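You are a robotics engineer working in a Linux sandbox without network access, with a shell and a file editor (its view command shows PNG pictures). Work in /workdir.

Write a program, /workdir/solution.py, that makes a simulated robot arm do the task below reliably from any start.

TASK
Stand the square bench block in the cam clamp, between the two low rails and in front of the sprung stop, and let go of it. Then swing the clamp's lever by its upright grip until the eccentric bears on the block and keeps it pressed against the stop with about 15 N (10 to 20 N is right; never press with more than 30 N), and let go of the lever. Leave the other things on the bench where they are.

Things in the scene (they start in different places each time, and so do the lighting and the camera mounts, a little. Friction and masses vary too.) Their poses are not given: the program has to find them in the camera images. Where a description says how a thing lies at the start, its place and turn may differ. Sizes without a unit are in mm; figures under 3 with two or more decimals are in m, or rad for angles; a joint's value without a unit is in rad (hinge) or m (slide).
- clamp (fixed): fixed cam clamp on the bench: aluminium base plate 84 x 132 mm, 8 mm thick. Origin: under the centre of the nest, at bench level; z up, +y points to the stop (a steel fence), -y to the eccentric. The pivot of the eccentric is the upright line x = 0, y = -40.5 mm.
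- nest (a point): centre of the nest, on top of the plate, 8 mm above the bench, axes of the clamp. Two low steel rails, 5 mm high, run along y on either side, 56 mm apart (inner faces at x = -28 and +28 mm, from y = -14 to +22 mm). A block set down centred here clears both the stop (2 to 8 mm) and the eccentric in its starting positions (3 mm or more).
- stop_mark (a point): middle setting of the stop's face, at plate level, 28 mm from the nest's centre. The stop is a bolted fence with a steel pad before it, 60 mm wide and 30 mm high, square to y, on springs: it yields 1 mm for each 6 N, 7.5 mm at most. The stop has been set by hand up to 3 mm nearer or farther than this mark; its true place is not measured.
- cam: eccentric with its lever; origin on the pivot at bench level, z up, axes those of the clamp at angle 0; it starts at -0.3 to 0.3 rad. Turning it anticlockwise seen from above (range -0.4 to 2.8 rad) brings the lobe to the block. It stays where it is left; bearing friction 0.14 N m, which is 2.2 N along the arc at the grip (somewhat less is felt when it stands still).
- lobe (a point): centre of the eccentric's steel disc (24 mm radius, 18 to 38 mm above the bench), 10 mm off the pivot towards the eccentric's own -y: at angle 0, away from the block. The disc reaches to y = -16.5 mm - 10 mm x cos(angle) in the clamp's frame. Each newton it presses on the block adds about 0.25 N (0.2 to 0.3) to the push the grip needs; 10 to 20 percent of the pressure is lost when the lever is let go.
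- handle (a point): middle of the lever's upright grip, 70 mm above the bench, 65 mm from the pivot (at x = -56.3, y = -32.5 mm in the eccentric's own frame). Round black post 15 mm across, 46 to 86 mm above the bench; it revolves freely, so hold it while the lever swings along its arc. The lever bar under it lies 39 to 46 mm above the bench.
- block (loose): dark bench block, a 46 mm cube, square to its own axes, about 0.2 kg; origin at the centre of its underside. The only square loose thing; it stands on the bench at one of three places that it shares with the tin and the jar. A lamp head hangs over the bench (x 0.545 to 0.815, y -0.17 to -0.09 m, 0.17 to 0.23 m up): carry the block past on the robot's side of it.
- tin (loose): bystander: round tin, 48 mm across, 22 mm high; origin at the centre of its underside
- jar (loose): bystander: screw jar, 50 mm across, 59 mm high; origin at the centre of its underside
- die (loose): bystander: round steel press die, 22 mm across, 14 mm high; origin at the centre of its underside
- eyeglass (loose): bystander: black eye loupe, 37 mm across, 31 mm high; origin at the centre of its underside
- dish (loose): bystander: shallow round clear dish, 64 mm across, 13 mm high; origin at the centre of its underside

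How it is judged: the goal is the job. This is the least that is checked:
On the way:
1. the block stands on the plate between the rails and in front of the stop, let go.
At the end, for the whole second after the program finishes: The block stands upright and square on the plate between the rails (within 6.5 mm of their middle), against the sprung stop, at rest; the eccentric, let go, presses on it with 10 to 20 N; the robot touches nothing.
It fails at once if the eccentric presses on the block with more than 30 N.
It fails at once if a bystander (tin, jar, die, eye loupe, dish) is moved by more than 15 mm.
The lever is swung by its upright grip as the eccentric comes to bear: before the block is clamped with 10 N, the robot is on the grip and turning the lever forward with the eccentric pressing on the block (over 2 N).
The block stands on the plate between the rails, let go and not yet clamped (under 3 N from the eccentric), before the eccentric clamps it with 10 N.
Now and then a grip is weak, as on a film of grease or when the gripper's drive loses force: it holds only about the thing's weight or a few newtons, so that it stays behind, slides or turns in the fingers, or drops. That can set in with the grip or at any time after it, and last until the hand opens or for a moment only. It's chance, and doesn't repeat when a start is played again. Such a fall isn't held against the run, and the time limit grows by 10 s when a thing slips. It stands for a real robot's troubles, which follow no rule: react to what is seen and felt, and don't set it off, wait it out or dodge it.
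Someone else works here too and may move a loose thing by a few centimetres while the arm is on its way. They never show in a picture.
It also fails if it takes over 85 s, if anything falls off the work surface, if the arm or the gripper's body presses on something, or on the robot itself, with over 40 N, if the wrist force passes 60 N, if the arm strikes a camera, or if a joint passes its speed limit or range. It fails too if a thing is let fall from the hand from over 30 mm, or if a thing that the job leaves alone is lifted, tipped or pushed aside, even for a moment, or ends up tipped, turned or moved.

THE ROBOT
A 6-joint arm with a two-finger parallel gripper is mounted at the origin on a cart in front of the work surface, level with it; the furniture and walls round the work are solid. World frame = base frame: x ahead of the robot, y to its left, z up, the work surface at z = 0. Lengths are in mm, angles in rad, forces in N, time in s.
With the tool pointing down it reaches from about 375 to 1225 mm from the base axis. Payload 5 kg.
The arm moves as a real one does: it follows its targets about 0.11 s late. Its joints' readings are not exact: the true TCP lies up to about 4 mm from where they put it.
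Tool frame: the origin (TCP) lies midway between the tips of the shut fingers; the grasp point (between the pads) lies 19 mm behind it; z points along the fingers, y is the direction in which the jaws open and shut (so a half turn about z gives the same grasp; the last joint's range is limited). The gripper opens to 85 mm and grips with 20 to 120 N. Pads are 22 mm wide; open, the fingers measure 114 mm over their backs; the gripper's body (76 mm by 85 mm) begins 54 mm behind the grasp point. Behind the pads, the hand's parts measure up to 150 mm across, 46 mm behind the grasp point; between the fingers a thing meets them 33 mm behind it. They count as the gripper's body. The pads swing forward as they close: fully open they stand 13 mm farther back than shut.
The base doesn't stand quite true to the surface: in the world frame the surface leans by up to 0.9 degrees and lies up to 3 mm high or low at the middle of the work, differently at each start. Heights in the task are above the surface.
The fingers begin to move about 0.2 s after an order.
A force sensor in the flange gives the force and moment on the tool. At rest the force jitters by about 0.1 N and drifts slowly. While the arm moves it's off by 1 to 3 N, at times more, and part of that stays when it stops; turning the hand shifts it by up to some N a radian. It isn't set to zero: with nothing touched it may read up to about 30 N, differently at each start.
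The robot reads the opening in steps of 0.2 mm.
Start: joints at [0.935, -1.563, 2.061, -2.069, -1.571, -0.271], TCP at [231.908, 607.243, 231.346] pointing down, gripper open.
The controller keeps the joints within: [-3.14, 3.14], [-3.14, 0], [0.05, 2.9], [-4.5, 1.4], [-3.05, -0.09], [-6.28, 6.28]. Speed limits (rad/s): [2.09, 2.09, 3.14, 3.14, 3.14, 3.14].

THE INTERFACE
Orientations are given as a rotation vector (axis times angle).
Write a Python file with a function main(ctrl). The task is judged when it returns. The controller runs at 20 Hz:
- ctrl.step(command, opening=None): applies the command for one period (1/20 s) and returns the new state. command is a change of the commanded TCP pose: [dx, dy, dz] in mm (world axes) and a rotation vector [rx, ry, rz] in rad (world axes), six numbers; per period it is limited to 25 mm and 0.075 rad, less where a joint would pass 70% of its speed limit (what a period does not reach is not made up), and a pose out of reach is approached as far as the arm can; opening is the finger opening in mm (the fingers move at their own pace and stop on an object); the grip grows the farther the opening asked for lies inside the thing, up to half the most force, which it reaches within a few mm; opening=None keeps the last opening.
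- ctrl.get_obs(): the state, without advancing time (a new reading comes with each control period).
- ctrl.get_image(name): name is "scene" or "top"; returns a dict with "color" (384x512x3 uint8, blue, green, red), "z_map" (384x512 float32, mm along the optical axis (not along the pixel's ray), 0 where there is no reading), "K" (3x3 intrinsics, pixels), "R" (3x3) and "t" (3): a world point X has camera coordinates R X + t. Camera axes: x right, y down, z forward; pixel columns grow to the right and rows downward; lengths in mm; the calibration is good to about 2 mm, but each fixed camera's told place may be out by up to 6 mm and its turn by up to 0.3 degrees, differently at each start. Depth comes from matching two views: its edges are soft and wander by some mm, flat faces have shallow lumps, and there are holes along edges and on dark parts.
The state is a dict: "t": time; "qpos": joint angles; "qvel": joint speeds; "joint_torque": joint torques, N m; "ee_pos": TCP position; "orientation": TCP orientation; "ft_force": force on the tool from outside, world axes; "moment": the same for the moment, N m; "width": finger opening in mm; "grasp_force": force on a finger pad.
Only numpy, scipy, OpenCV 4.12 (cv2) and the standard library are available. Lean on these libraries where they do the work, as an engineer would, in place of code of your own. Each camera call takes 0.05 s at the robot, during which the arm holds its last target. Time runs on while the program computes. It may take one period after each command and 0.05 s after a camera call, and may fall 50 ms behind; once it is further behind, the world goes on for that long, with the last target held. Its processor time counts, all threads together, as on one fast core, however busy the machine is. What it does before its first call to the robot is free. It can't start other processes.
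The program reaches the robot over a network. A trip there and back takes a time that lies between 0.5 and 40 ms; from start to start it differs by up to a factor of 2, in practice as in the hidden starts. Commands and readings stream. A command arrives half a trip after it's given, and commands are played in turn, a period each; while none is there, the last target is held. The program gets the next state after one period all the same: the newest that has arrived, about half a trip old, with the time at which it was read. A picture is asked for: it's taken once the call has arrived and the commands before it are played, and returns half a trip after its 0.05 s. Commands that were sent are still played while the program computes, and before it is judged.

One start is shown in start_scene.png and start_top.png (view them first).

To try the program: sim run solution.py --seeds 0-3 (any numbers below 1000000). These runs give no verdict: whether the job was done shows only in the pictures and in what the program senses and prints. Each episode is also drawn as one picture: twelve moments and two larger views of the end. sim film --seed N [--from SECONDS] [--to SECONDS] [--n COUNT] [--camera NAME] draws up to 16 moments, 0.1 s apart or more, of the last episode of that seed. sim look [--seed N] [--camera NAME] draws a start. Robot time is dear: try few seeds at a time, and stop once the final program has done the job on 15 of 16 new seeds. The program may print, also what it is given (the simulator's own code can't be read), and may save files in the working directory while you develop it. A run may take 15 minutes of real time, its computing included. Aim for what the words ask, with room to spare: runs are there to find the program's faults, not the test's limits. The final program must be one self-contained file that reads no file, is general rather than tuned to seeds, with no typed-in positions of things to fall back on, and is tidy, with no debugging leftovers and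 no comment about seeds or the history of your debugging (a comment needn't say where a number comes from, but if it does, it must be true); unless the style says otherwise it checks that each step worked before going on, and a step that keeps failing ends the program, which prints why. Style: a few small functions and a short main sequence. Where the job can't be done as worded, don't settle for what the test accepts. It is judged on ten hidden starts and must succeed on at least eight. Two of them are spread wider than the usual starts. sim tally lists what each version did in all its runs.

View /workdir/start_scene.png

View /workdir/start_top.png

```bash
cd /workdir; ls -la; sim --help; sim run --help; sim look --help; sim film --help; nproc; python3 -V
```

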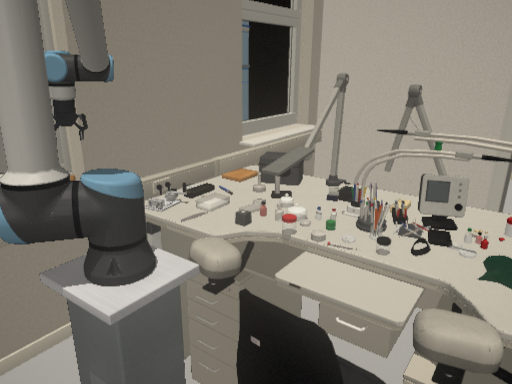

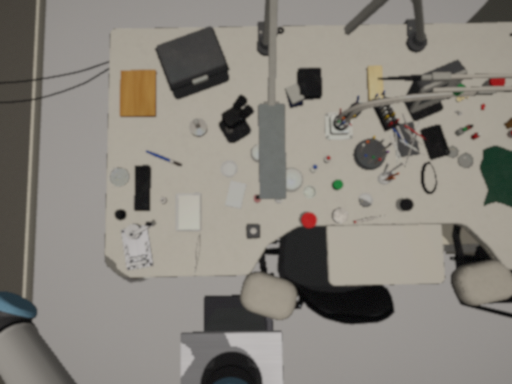

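```text
total 468
drwxr-xr-x  3 agent agent   4096 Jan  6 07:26 .
drwxr-xr-x 23 root  root    4096 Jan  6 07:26 ..
drwxr-xr-x  2 agent agent   4096 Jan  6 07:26 pics
-rw-r--r--  1 agent agent 260038 Jan  1  1970 start_scene.png
-rw-r--r--  1 agent agent 203440 Jan  1  1970 start_top.png
usage: sim [-h] {run,look,film,tally} ...

positional arguments:
  {run,look,film,tally}

options:
  -h, --help            show this help message and exit
usage: sim run [-h] [--seeds SEEDS] [--film] program

positional arguments:
  program

options:
  -h, --help     show this help message and exit
  --seeds SEEDS
  --film
usage: sim look [-h] [--seed SEED] [--camera CAMERA]

options:
  -h, --help       show this help message and exit
  --seed SEED
  --camera CAMERA
usage: sim film [-h] [--seed SEED] [--from START] [--to STOP] [--n N]
                [--camera CAMERA]

options:
  -h, --help       show this help message and exit
  --seed SEED
  --from START
  --to STOP
  --n N
  --camera CAMERA
4
Python 3.13.15
```

```bash
cd /workdir; mkdir -p data; cat > cap.py <<'E'
import numpy as np, pickle, time, os
def main(ctrl):
    o=ctrl.get_obs(); print(o)
    d={'obs':o}
    for n in ('scene','top'):
        d[n]=[ctrl.get_image(n) for _ in range(6)]
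        im=d[n][0]; print(n,im['K'],im['R'],im['t'],-im['R'].T@im['t'])
    k=len(os.listdir('data'))
    pickle.dump(d,open('data/cap_%d.pkl'%int(time.time()*1000+np.random.randint(1000)),'wb'))
E
sim run cap.py --seeds 0-3; ls -la data pics
```

```text
seed 0: ran (2.38 s)
  peaks (forces smoothed over 0.04 s; joint_speed as a share of its limit): {'wrist_N': 0.03, 'joint_speed': 0.0}
  printed:
    {'t': 0.0, 'qpos': array([ 0.93499804, -1.5633008 ,  2.06120367, -2.06879945, -1.57079938,
           -0.27100524]), 'qvel': array([ 0.00186823, -0.00107758, -0.00390317, -0.00118681, -0.00347498,
           -0.00022961]), 'joint_torque': array([ 6.47347249e-03, -4.25925772e+01, -4.12319515e+01, -4.11863571e+00,
           -1.04089484e-02,  8.97066122e-03]), 'ee_pos': array([231.90801242, 607.24094441, 231.34429806]), 'orientation': array([-2.58750755e+00, -1.78163462e+00, -1.50430341e-04]), 'ft_force': array([  6.55478923,  12.33183172, -20.63881891]), 'moment': array([ 0.30208674, -0.38631729, -0.13427916]), 'grasp_force': 0.0, 'width': 85.47}
    scene [[395.55191825   0.         258.34839513]
     [  0.         395.55191825 193.05354234]
     [  0.           0.           1.        ]] [[ 0.56968151 -0.82098336 -0.03806951]
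     [-0.28391646 -0.15311818 -0.94654438]
     [ 0.77126806  0.5500374  -0.32031929]] [-399.93993656  216.94786696 1107.72605149] [-564.92025921 -904.41612726  544.95128633]
    top [[425.14646752   0.         248.02566304]
     [  0.         425.14646752 195.86445585]
     [  0.           0.           1.        ]] [[ 0.0026284  -0.99997716 -0.00622692]
     [-0.98949488 -0.00170068 -0.14455791]
     [ 0.14454402  0.00654146 -0.98947675]] [ -62.07249403  600.56180683 1302.38690216] [ 406.1637445   -69.56922132 1375.1109982 ]
seed 1: ran (2.38 s)
  peaks (forces smoothed over 0.04 s; joint_speed as a share of its limit): {'wrist_N': 0.04, 'joint_speed': 0.0}
  printed:
    {'t': 0.0, 'qpos': array([ 0.93500044, -1.56329864,  2.06120015, -2.06880181, -1.5707988 ,
           -0.27099874]), 'qvel': array([-0.0005841 ,  0.00073624, -0.00311705,  0.00010109,  0.00421529,
            0.00337047]), 'joint_torque': array([-6.66505159e-01, -4.15335034e+01, -4.15475980e+01, -4.14522653e+00,
            5.42810077e-03,  2.12826143e-02]), 'ee_pos': array([231.90807024, 607.24383275, 231.34542027]), 'orientation': array([-2.58750975e+00, -1.78162831e+00, -1.55668735e-04]), 'ft_force': array([  1.76279407, -11.94628676,  -5.32712473]), 'moment': array([-0.12659728,  0.0485465 , -0.14191453]), 'grasp_force': 0.0, 'width': 85.47}
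    scene [[395.55191825   0.         258.34839513]
     [  0.         395.55191825 193.05354234]
     [  0.           0.           1.        ]] [[ 0.57654742 -0.81699478 -0.01061155]
     [-0.27897858 -0.18463308 -0.9423808 ]
     [ 0.76796095  0.54628762 -0.33437377]] [-401.30223052  219.64552151 1086.76833987] [-541.94948823 -880.99608293  566.11810955]
    top [[425.14646752   0.         248.02566304]
     [  0.         425.14646752 195.86445585]
     [  0.           0.           1.        ]] [[-0.01912042 -0.99980246  0.00542592]
     [-0.99395848  0.01842146 -0.10819976]
     [ 0.10807844 -0.00746196 -0.99411437]] [ -66.99437025  569.4885481  1315.55789948] [ 422.5835713   -67.65530684 1369.7970374 ]
seed 2: ran (2.28 s)
  peaks (forces smoothed over 0.04 s; joint_speed as a share of its limit): {'wrist_N': 0.03, 'joint_speed': 0.0}
  printed:
    {'t': 0.0, 'qpos': array([ 0.93500372, -1.56329857,  2.06120182, -2.06879961, -1.57080142,
           -0.27099689]), 'qvel': array([-0.00103754, -0.00138775,  0.00205396,  0.00165878,  0.00244893,
           -0.0030856 ]), 'joint_torque': array([ 1.67788154e-01, -4.28889945e+01, -4.11570963e+01, -4.11210993e+00,
           -5.84333479e-03, -1.63346664e-02]), 'ee_pos': array([231.90575302, 607.24287602, 231.34407387]), 'orientation': array([-2.58751158e+00, -1.78163229e+00, -1.51152856e-04]), 'ft_force': array([ -0.49246701,  -4.39607182, -17.76223846]), 'moment': array([ 0.15629462,  0.24104981, -0.06315922]), 'grasp_force': 0.0, 'width': 85.47}
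    scene [[395.55191825   0.         258.34839513]
     [  0.         395.55191825 193.05354234]
     [  0.           0.           1.        ]] [[ 0.57769142 -0.81624397 -0.00428924]
     [-0.26469223 -0.18235823 -0.94693373]
     [ 0.77214678  0.54817082 -0.32140023]] [-407.10850895  199.89030111 1112.84007215] [-571.18337141 -905.87468016  545.20373879]
    top [[425.14646752   0.         248.02566304]
     [  0.         425.14646752 195.86445585]
     [  0.           0.           1.        ]] [[-0.02915703 -0.99942335 -0.01740213]
     [-0.98922427  0.03134964 -0.14301243]
     [ 0.14347551  0.01304479 -0.98956789]] [ -55.17905211  586.40649991 1326.41818941] [ 388.17015861  -90.83370983 1395.48403404]
seed 3: ran (2.3 s)
  peaks (forces smoothed over 0.04 s; joint_speed as a share of its limit): {'wrist_N': 0.04, 'joint_speed': 0.0}
  printed:
    {'t': 0.0, 'qpos': array([ 0.93500126, -1.56329905,  2.06119954, -2.06879985, -1.57079548,
           -0.27100019]), 'qvel': array([-0.00187452,  0.00193555,  0.00045909,  0.00230238, -0.00099501,
           -0.00218023]), 'joint_torque': array([ 7.96115202e-01, -4.30952997e+01, -4.11051353e+01, -4.08136692e+00,
            3.21555762e-02, -3.21128372e-03]), 'ee_pos': array([231.90665331, 607.24439723, 231.3458234 ]), 'orientation': array([-2.58750540e+00, -1.78162963e+00, -1.52577738e-04]), 'ft_force': array([5.8784561 , 0.11359919, 0.81702562]), 'moment': array([ 0.00259574, -0.07818249, -0.03677712]), 'grasp_force': 0.0, 'width': 85.47}
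    scene [[395.55191825   0.         258.34839513]
     [  0.         395.55191825 193.05354234]
     [  0.           0.           1.        ]] [[ 0.59416269 -0.80375369  0.03083354]
     [-0.23279141 -0.20852779 -0.94990753]
     [ 0.76992133  0.55722183 -0.31100639]] [-394.92779498  193.64917393 1101.52408798] [-568.3556726  -890.83670125  538.70686217]
    top [[425.14646752   0.         248.02566304]
     [  0.         425.14646752 195.86445585]
     [  0.           0.           1.        ]] [[-0.0123228  -0.99988588 -0.00873942]
     [-0.98971612  0.01344221 -0.14241249]
     [ 0.14251372  0.00689462 -0.98976881]] [ -65.8413327   581.00002206 1317.71041512] [ 386.42192258  -82.72886483 1386.3949212 ]
4 run
data:
total 64552
drwxr-xr-x 2 agent agent     4096 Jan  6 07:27 .
drwxr-xr-x 4 agent agent     4096 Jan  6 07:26 ..
-rw-r--r-- 1 agent agent 16520327 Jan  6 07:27 cap_1799220442380.pkl
-rw-r--r-- 1 agent agent 16520327 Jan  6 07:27 cap_1799220442834.pkl
-rw-r--r-- 1 agent agent 16520327 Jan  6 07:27 cap_1799220442946.pkl
-rw-r--r-- 1 agent agent 16520327 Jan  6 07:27 cap_1799220443436.pkl

pics:
total 8
drwxr-xr-x 2 agent agent 4096 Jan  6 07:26 .
drwxr-xr-x 4 agent agent 4096 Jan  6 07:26 ..
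```

```bash
cd /workdir; cat > v.py <<'E'
import numpy as np, pickle, glob, cv2
fs=sorted(glob.glob('data/cap_*'))
rows=[];
for f in fs[:4]:
    d=pickle.load(open(f,'rb'))
    im=d['top'][0]; print(f,-im['R'].T@im['t'])
    c=np.mean([i['color'] for i in d['top']],0).astype(np.uint8)
    rows.append(cv2.resize(c[130:290,90:400],None,fx=3,fy=3,interpolation=cv2.INTER_CUBIC))
cv2.imwrite('a.png',np.vstack([np.hstack(rows[:2]),np.hstack(rows[2:])]))
rows=[]
for f in fs[:4]:
    d=pickle.load(open(f,'rb'))
    c=np.mean([i['color'] for i in d['scene']],0).astype(np.uint8)
    rows.append(cv2.resize(c[140:270,130:360],None,fx=4,fy=4,interpolation=cv2.INTER_CUBIC))
cv2.imwrite('b.png',np.vstack([np.hstack(rows[:2]),np.hstack(rows[2:])]))
E
python3 v.py; sim look --seed 0; sim look --seed 0 --camera xx; ls pics
```

View /workdir/a.png

View /workdir/b.png

```text
data/cap_1799220442380.pkl [ 386.42192258  -82.72886483 1386.3949212 ]
data/cap_1799220442834.pkl [ 406.1637445   -69.56922132 1375.1109982 ]
data/cap_1799220442946.pkl [ 388.17015861  -90.83370983 1395.48403404]
data/cap_1799220443436.pkl [ 422.5835713   -67.65530684 1369.7970374 ]
picture: /workdir/pics/look_1.png
look_1.png
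refused: cameras: scene, top
```

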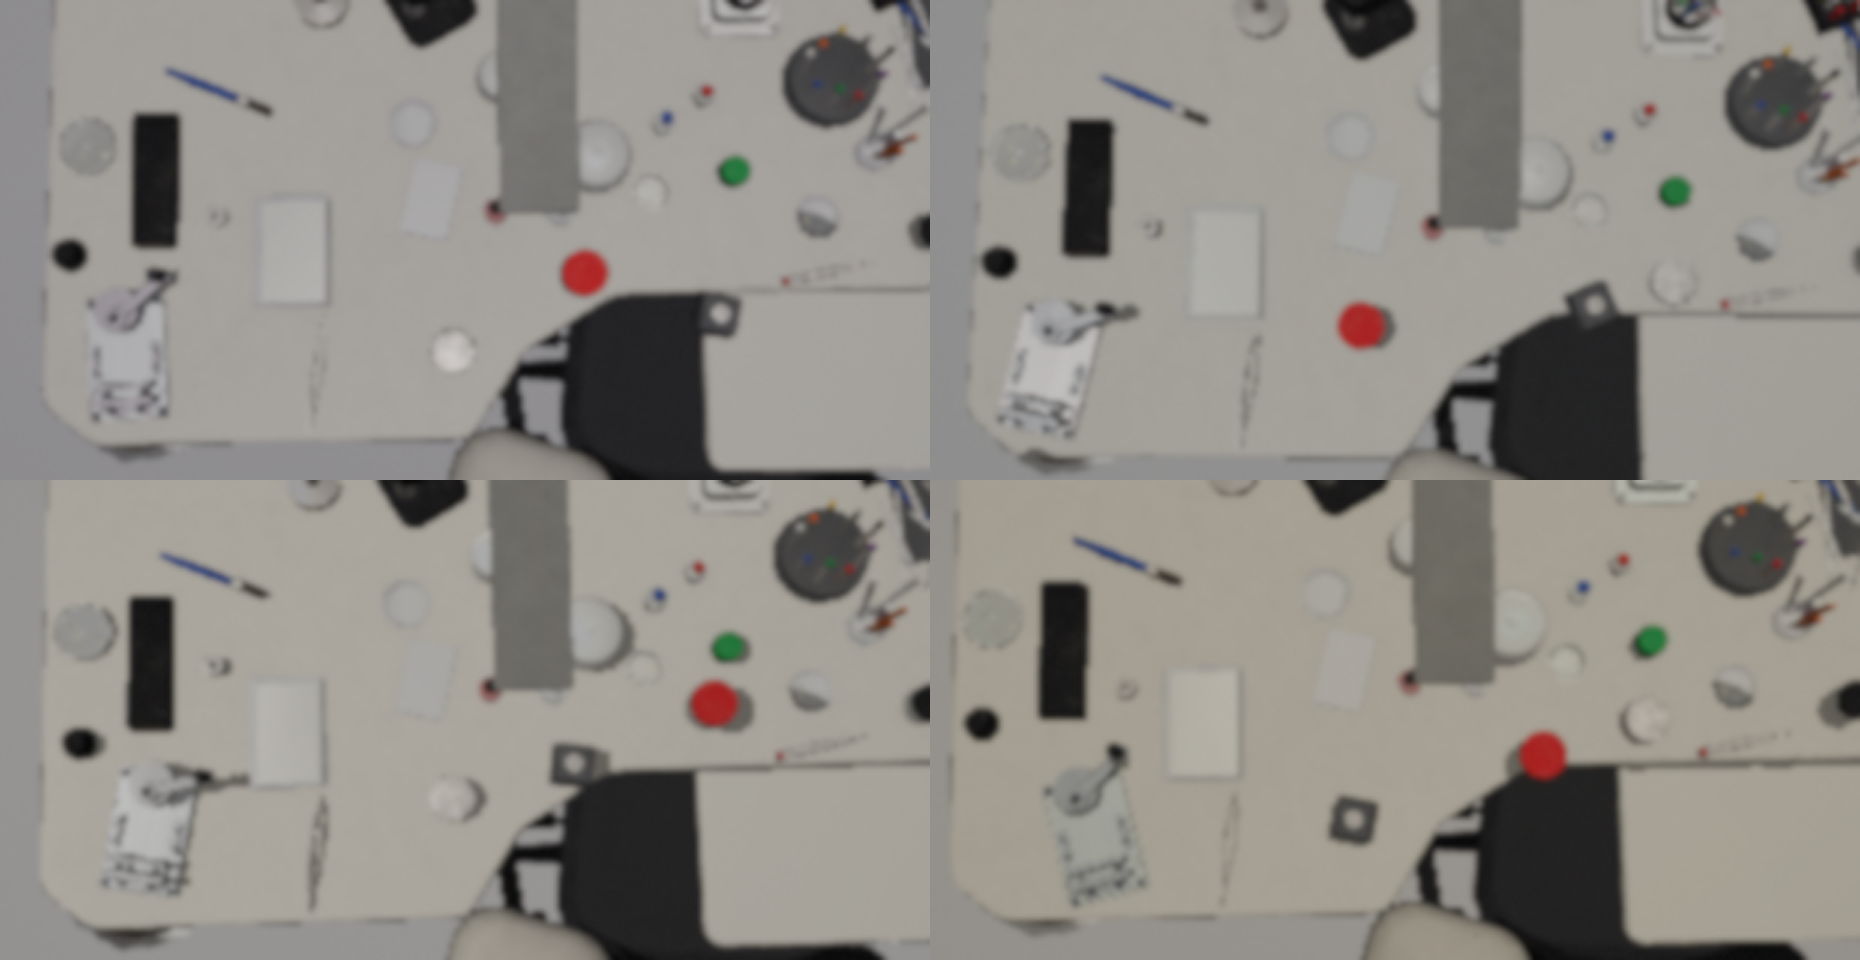

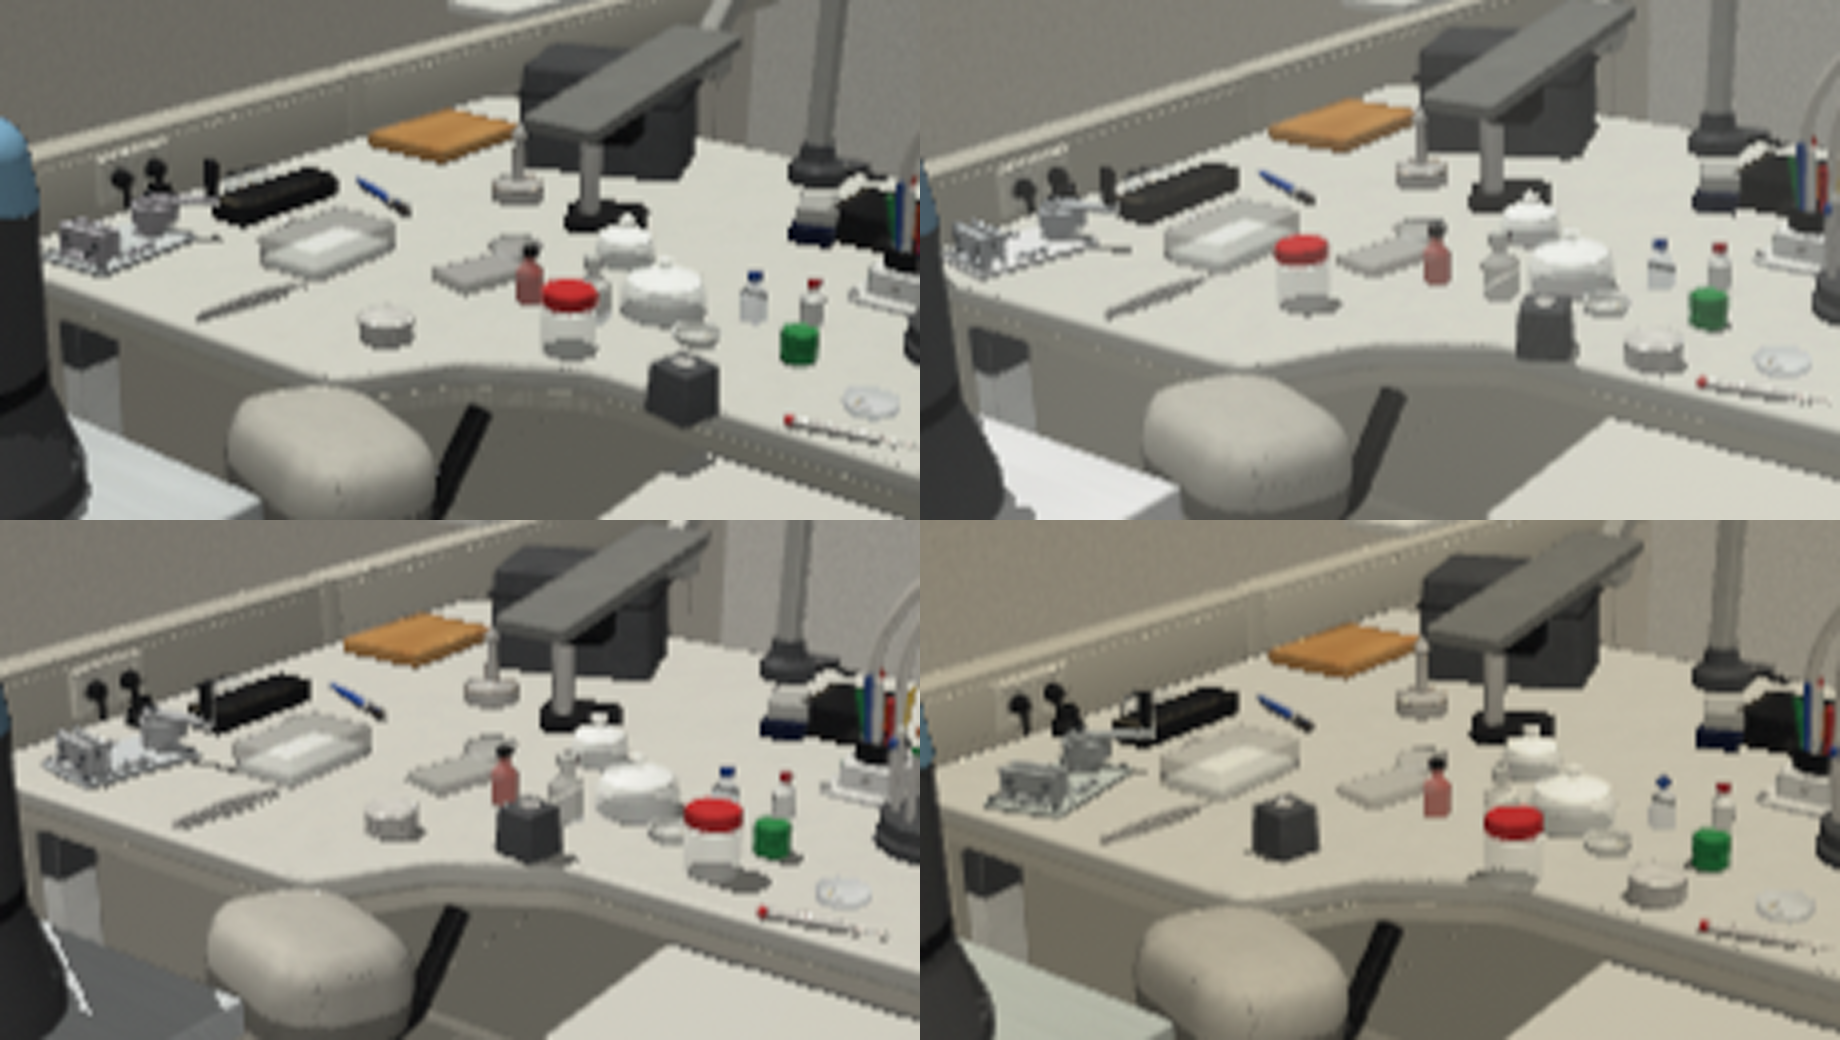

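```bash
cd /workdir; cat > v.py <<'E'
import numpy as np, pickle, glob, cv2
fs=sorted(glob.glob('data/cap_*'))
def ortho(im,img,cx,cy,z,half,s):
    g=(np.arange(int(2*half*s))-half*s+.5)/s
    X=cx-g[:,None]+0*g[None]; Y=cy-g[None]+0*g[:,None]
    P=np.stack([X,Y,0*X+z],-1)@im['R'].T+im['t']; p=P@im['K'].T
    return cv2.remap(img,(p[...,0]/p[...,2]).astype('f4'),(p[...,1]/p[...,2]).astype('f4'),cv2.INTER_CUBIC)
def cloud(im,z):
    v,u=np.indices(z.shape); P=np.stack([u,v,1+0*u],-1)@np.linalg.inv(im['K']).T*z[...,None]
    return (P-im['t'])@im['R']
if __name__=='__main__':
  rows=[]
  for f in fs[:4]:
    d=pickle.load(open(f,'rb'))
    im=d['top'][0]
    c=np.mean([i['color'] for i in d['top']],0).astype('f4')
    Z=np.array([i['z_map'] for i in d['top']]); Z[Z==0]=np.nan
    print(np.nanmedian(np.nanstd(Z,0)),np.median(np.std([i['color'] for i in d['top']],0)))
    a=ortho(im,c,460,330,8,115,2)
    hs=[]
    for z in (Z[0],np.nanmean(Z,0)):
        H=cloud(im,z)[...,2].astype('f4')
        h=ortho(im,H,460,330,8,115,2)
        hc=cv2.applyColorMap(np.clip((np.nan_to_num(h)+15)*3.5,0,255).astype('u1'),cv2.COLORMAP_TURBO); hc[np.isnan(h)]=0
        hs.append(hc)
    rows.append(np.vstack([np.clip((a-30)*1.4,0,255).astype('u1')]+hs))
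  cv2.imwrite('a.png',np.hstack(rows))
E
python3 v.py 2>&1 | grep -v -i warn
```

View /workdir/a.png

View /workdir/pics/look_1.png

```text
  var = nanvar(a, axis=axis, dtype=dtype, out=out, ddof=ddof,
  for z in (Z[0],np.nanmean(Z,0)):
4.0471816 0.4714045207910317
3.9572067 0.4714045207910317
4.01911 0.4714045207910317
3.8783875 0.4714045207910317
```

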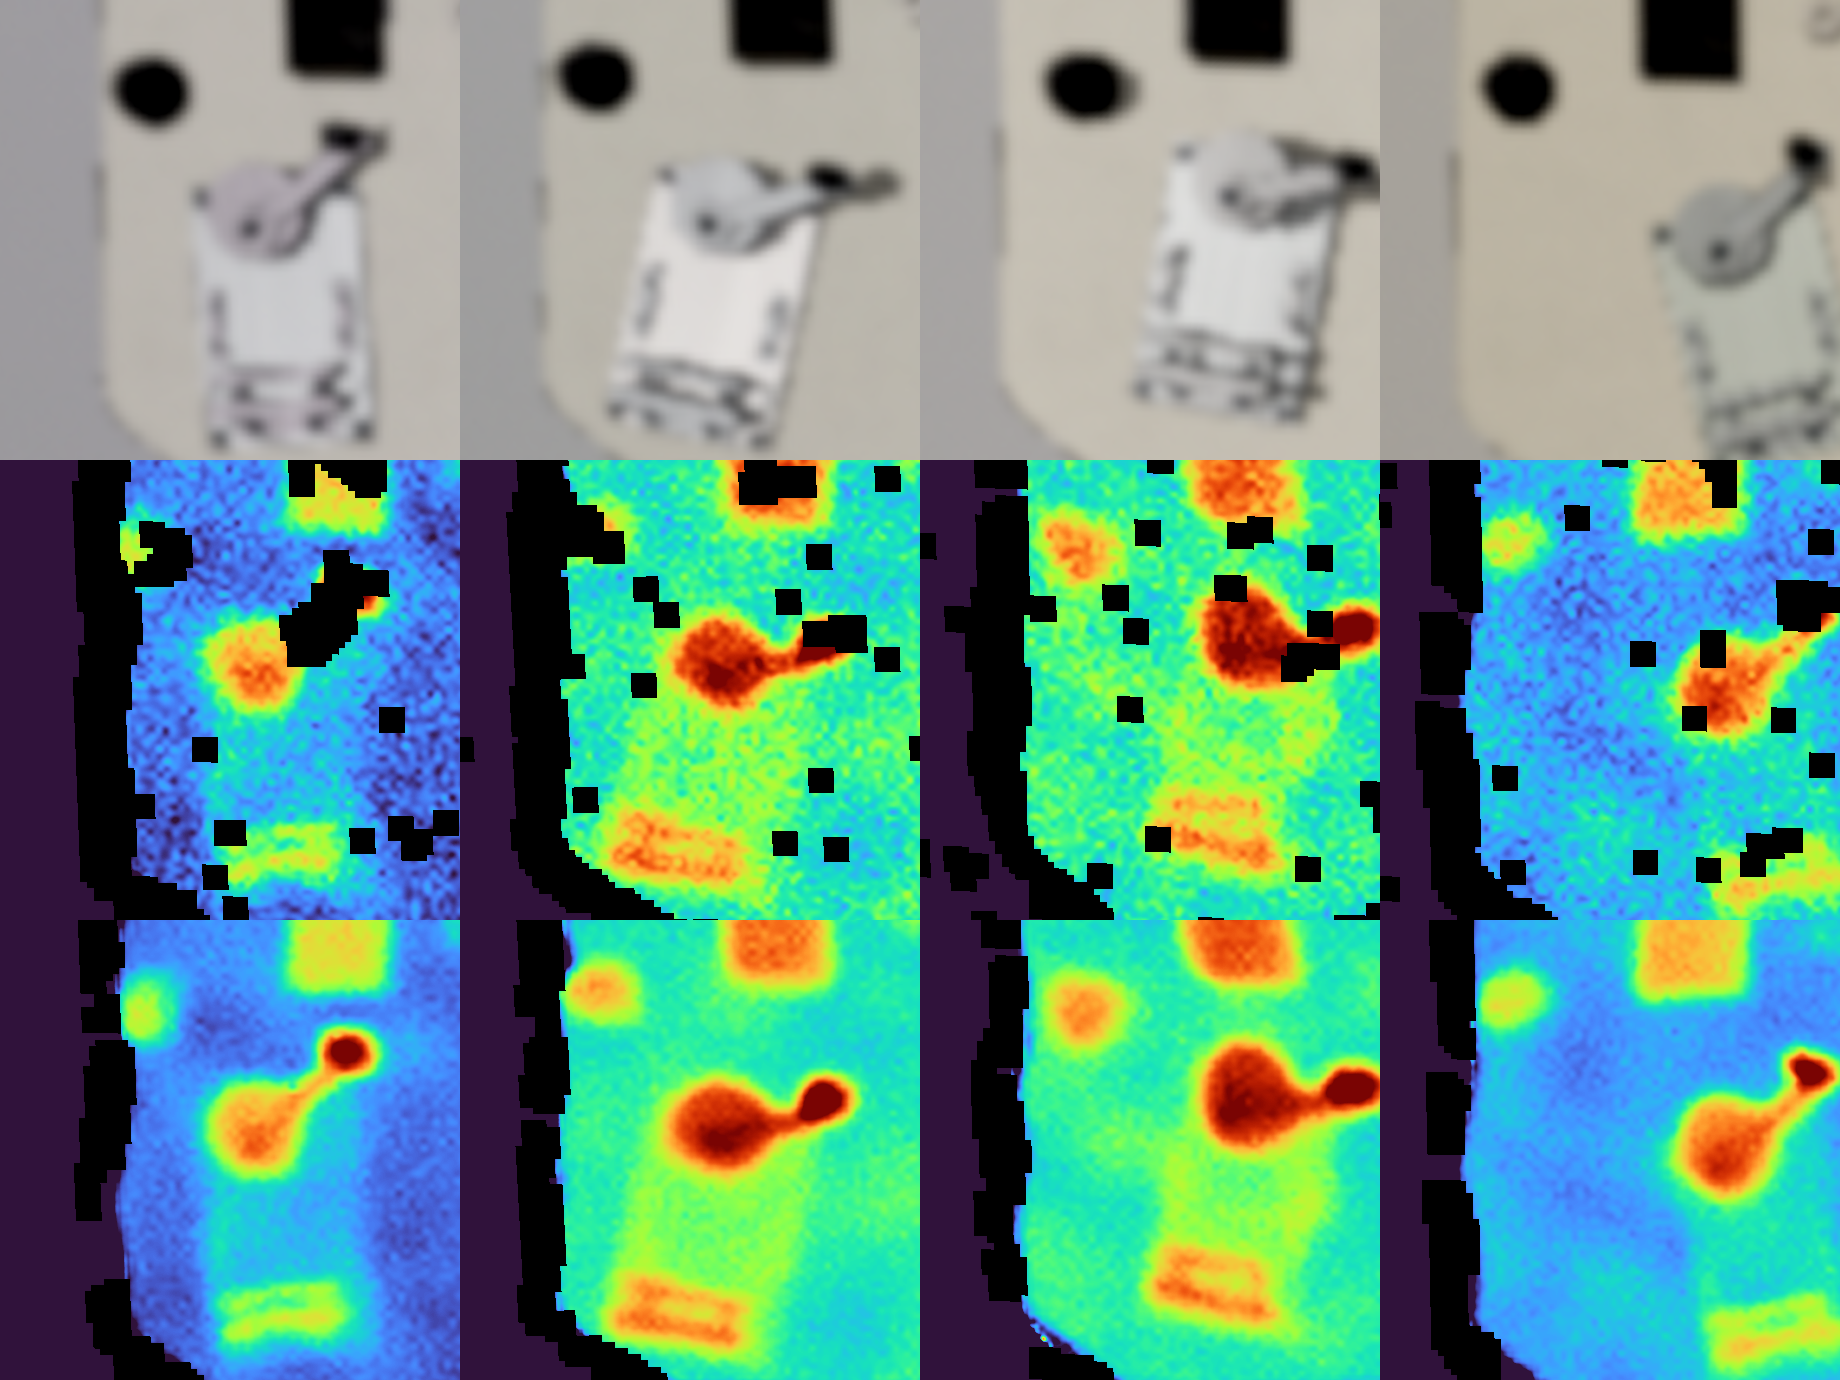

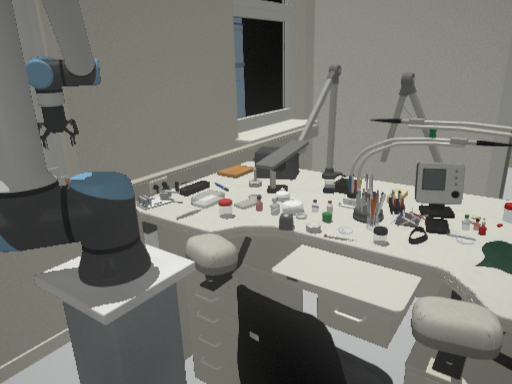

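```bash
cd /workdir; cat > cap.py <<'E'
import numpy as np, pickle, time, os
def main(ctrl):
    d={}
    d['top']=[ctrl.get_image('top') for _ in range(8)]
    d['scene']=[ctrl.get_image('scene') for _ in range(1)]
    im=d['top'][0]; c=-im['R'].T@im['t']
    pickle.dump(d,open('data/cap_2_%d_%d.pkl'%(c[0]*10,c[2]*10),'wb')); print(c)
E
sim run cap.py --seeds 4-15 | grep -v -e peaks -e printed
cat > vis.py <<'E'
import numpy as np, cv2
from scipy import ndimage, optimize
def rot(a): return np.array([[np.cos(a),-np.sin(a)],[np.sin(a),np.cos(a)]])
def relief(frames):
    im=frames[0]
    Z=np.array([f['z_map'] for f in frames]); n=(Z>0).sum(0)
    z=Z.sum(0)/np.maximum(n,1)
    v,u=np.indices(z.shape)
    rays=np.stack([u,v,np.ones_like(u)],-1)@np.linalg.inv(im['K']).T@im['R']
    eye=-im['R'].T@im['t']
    P=eye+rays*z[...,None]
    near=(n>0)&(abs(P[...,2])<40)&(P[...,0]>300)
    Q=P[near][::7]; A=np.c_[Q[:,:2],np.ones(len(Q))]
    c=np.array([0,0,np.median(Q[:,2])])
    for tol in (15,8,5,4):
        k=abs(A@c-Q[:,2])<tol; c=np.linalg.lstsq(A[k],Q[k,2],rcond=None)[0]
    h=P[...,2]-P[...,:2]@c[:2]-c[2]
    xy=eye[:2]+rays[...,:2]*((h-eye[2])/rays[...,2])[...,None]
    return xy,h,n>0,c
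E
cat > v2.py <<'E'
from vis import *
import pickle,glob
from v import ortho
out=[];o2=[]
for f in sorted(glob.glob('data/cap_*')):
    d=pickle.load(open(f,'rb')); xy,h,ok,c=relief(d['top']); print(c)
    im=d['top'][0]
    hc=cv2.applyColorMap(np.clip((h+10)*3,0,255).astype('u1'),cv2.COLORMAP_TURBO); hc[~ok]=0
    out.append(np.vstack([hc[150:290,95:400],im['color'][150:290,95:400]]))
cv2.imwrite('a.png',cv2.resize(np.vstack([np.hstack(out[i:i+4]) for i in range(0,16,4)]),None,fx=1.6,fy=1.6))
E
python3 v2.py
```

View /workdir/a.png

```text
seed 4: ran (2.02 s)
    [ 419.81169093  -66.95729471 1368.87860378]
seed 5: ran (2.02 s)
    [ 382.58231774  -88.35587108 1393.56107006]
seed 6: ran (2.11 s)
    [ 404.91558975  -92.7581587  1399.69330549]
seed 7: ran (2.11 s)
    [ 397.31029879  -76.47687658 1364.73378691]
seed 8: ran (2.11 s)
    [ 388.30244422  -62.20480594 1387.05605626]
seed 9: ran (2.11 s)
    [ 393.83409533  -67.71991779 1392.88965563]
seed 10: ran (2.01 s)
    [ 409.07988381  -82.0754114  1401.56590625]
seed 11: ran (2.01 s)
    [ 375.15084535  -65.15845268 1361.79541299]
seed 12: ran (2.06 s)
    [ 373.01638166  -68.0886282  1396.59285787]
seed 13: ran (2.11 s)
    [ 417.93386123  -90.05958936 1376.01776224]
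seed 14: ran (2.06 s)
    [ 372.48100354  -66.96637406 1364.26891925]
seed 15: ran (2.11 s)
    [ 382.03176465 -101.64102334 1361.77419872]
12 run
[ 1.24202269e-02 -1.40610359e-04 -9.72590761e+00]
[-1.99710644e-03  8.66865266e-03  8.72404793e+00]
[3.77135195e-03 1.18563685e-02 6.52821271e+00]
[-1.45879682e-02  3.23422307e-03  7.18136995e+00]
[ 0.00632043 -0.00642338 -0.67141141]
[ 1.21181667e-02 -5.45754871e-03 -1.26527129e+01]
[ 2.29418215e-03 -5.78551644e-03 -4.96914446e+00]
[-0.00091088  0.01355158 -0.13161967]
[-0.00328323  0.01255992  1.84392788]
[-6.87150074e-03 -1.44932917e-03  8.76454253e+00]
[-0.00972189 -0.00553673 -1.17651074]
[ 0.01116183  0.01264511 -2.79391716]
[-8.65780839e-03 -8.40946626e-05  9.06536796e+00]
[-0.01054683  0.01008644  4.90386137]
[-6.11194224e-03  3.82062046e-03  7.55754618e+00]
[-0.01196617 -0.00243059  0.11050731]
```

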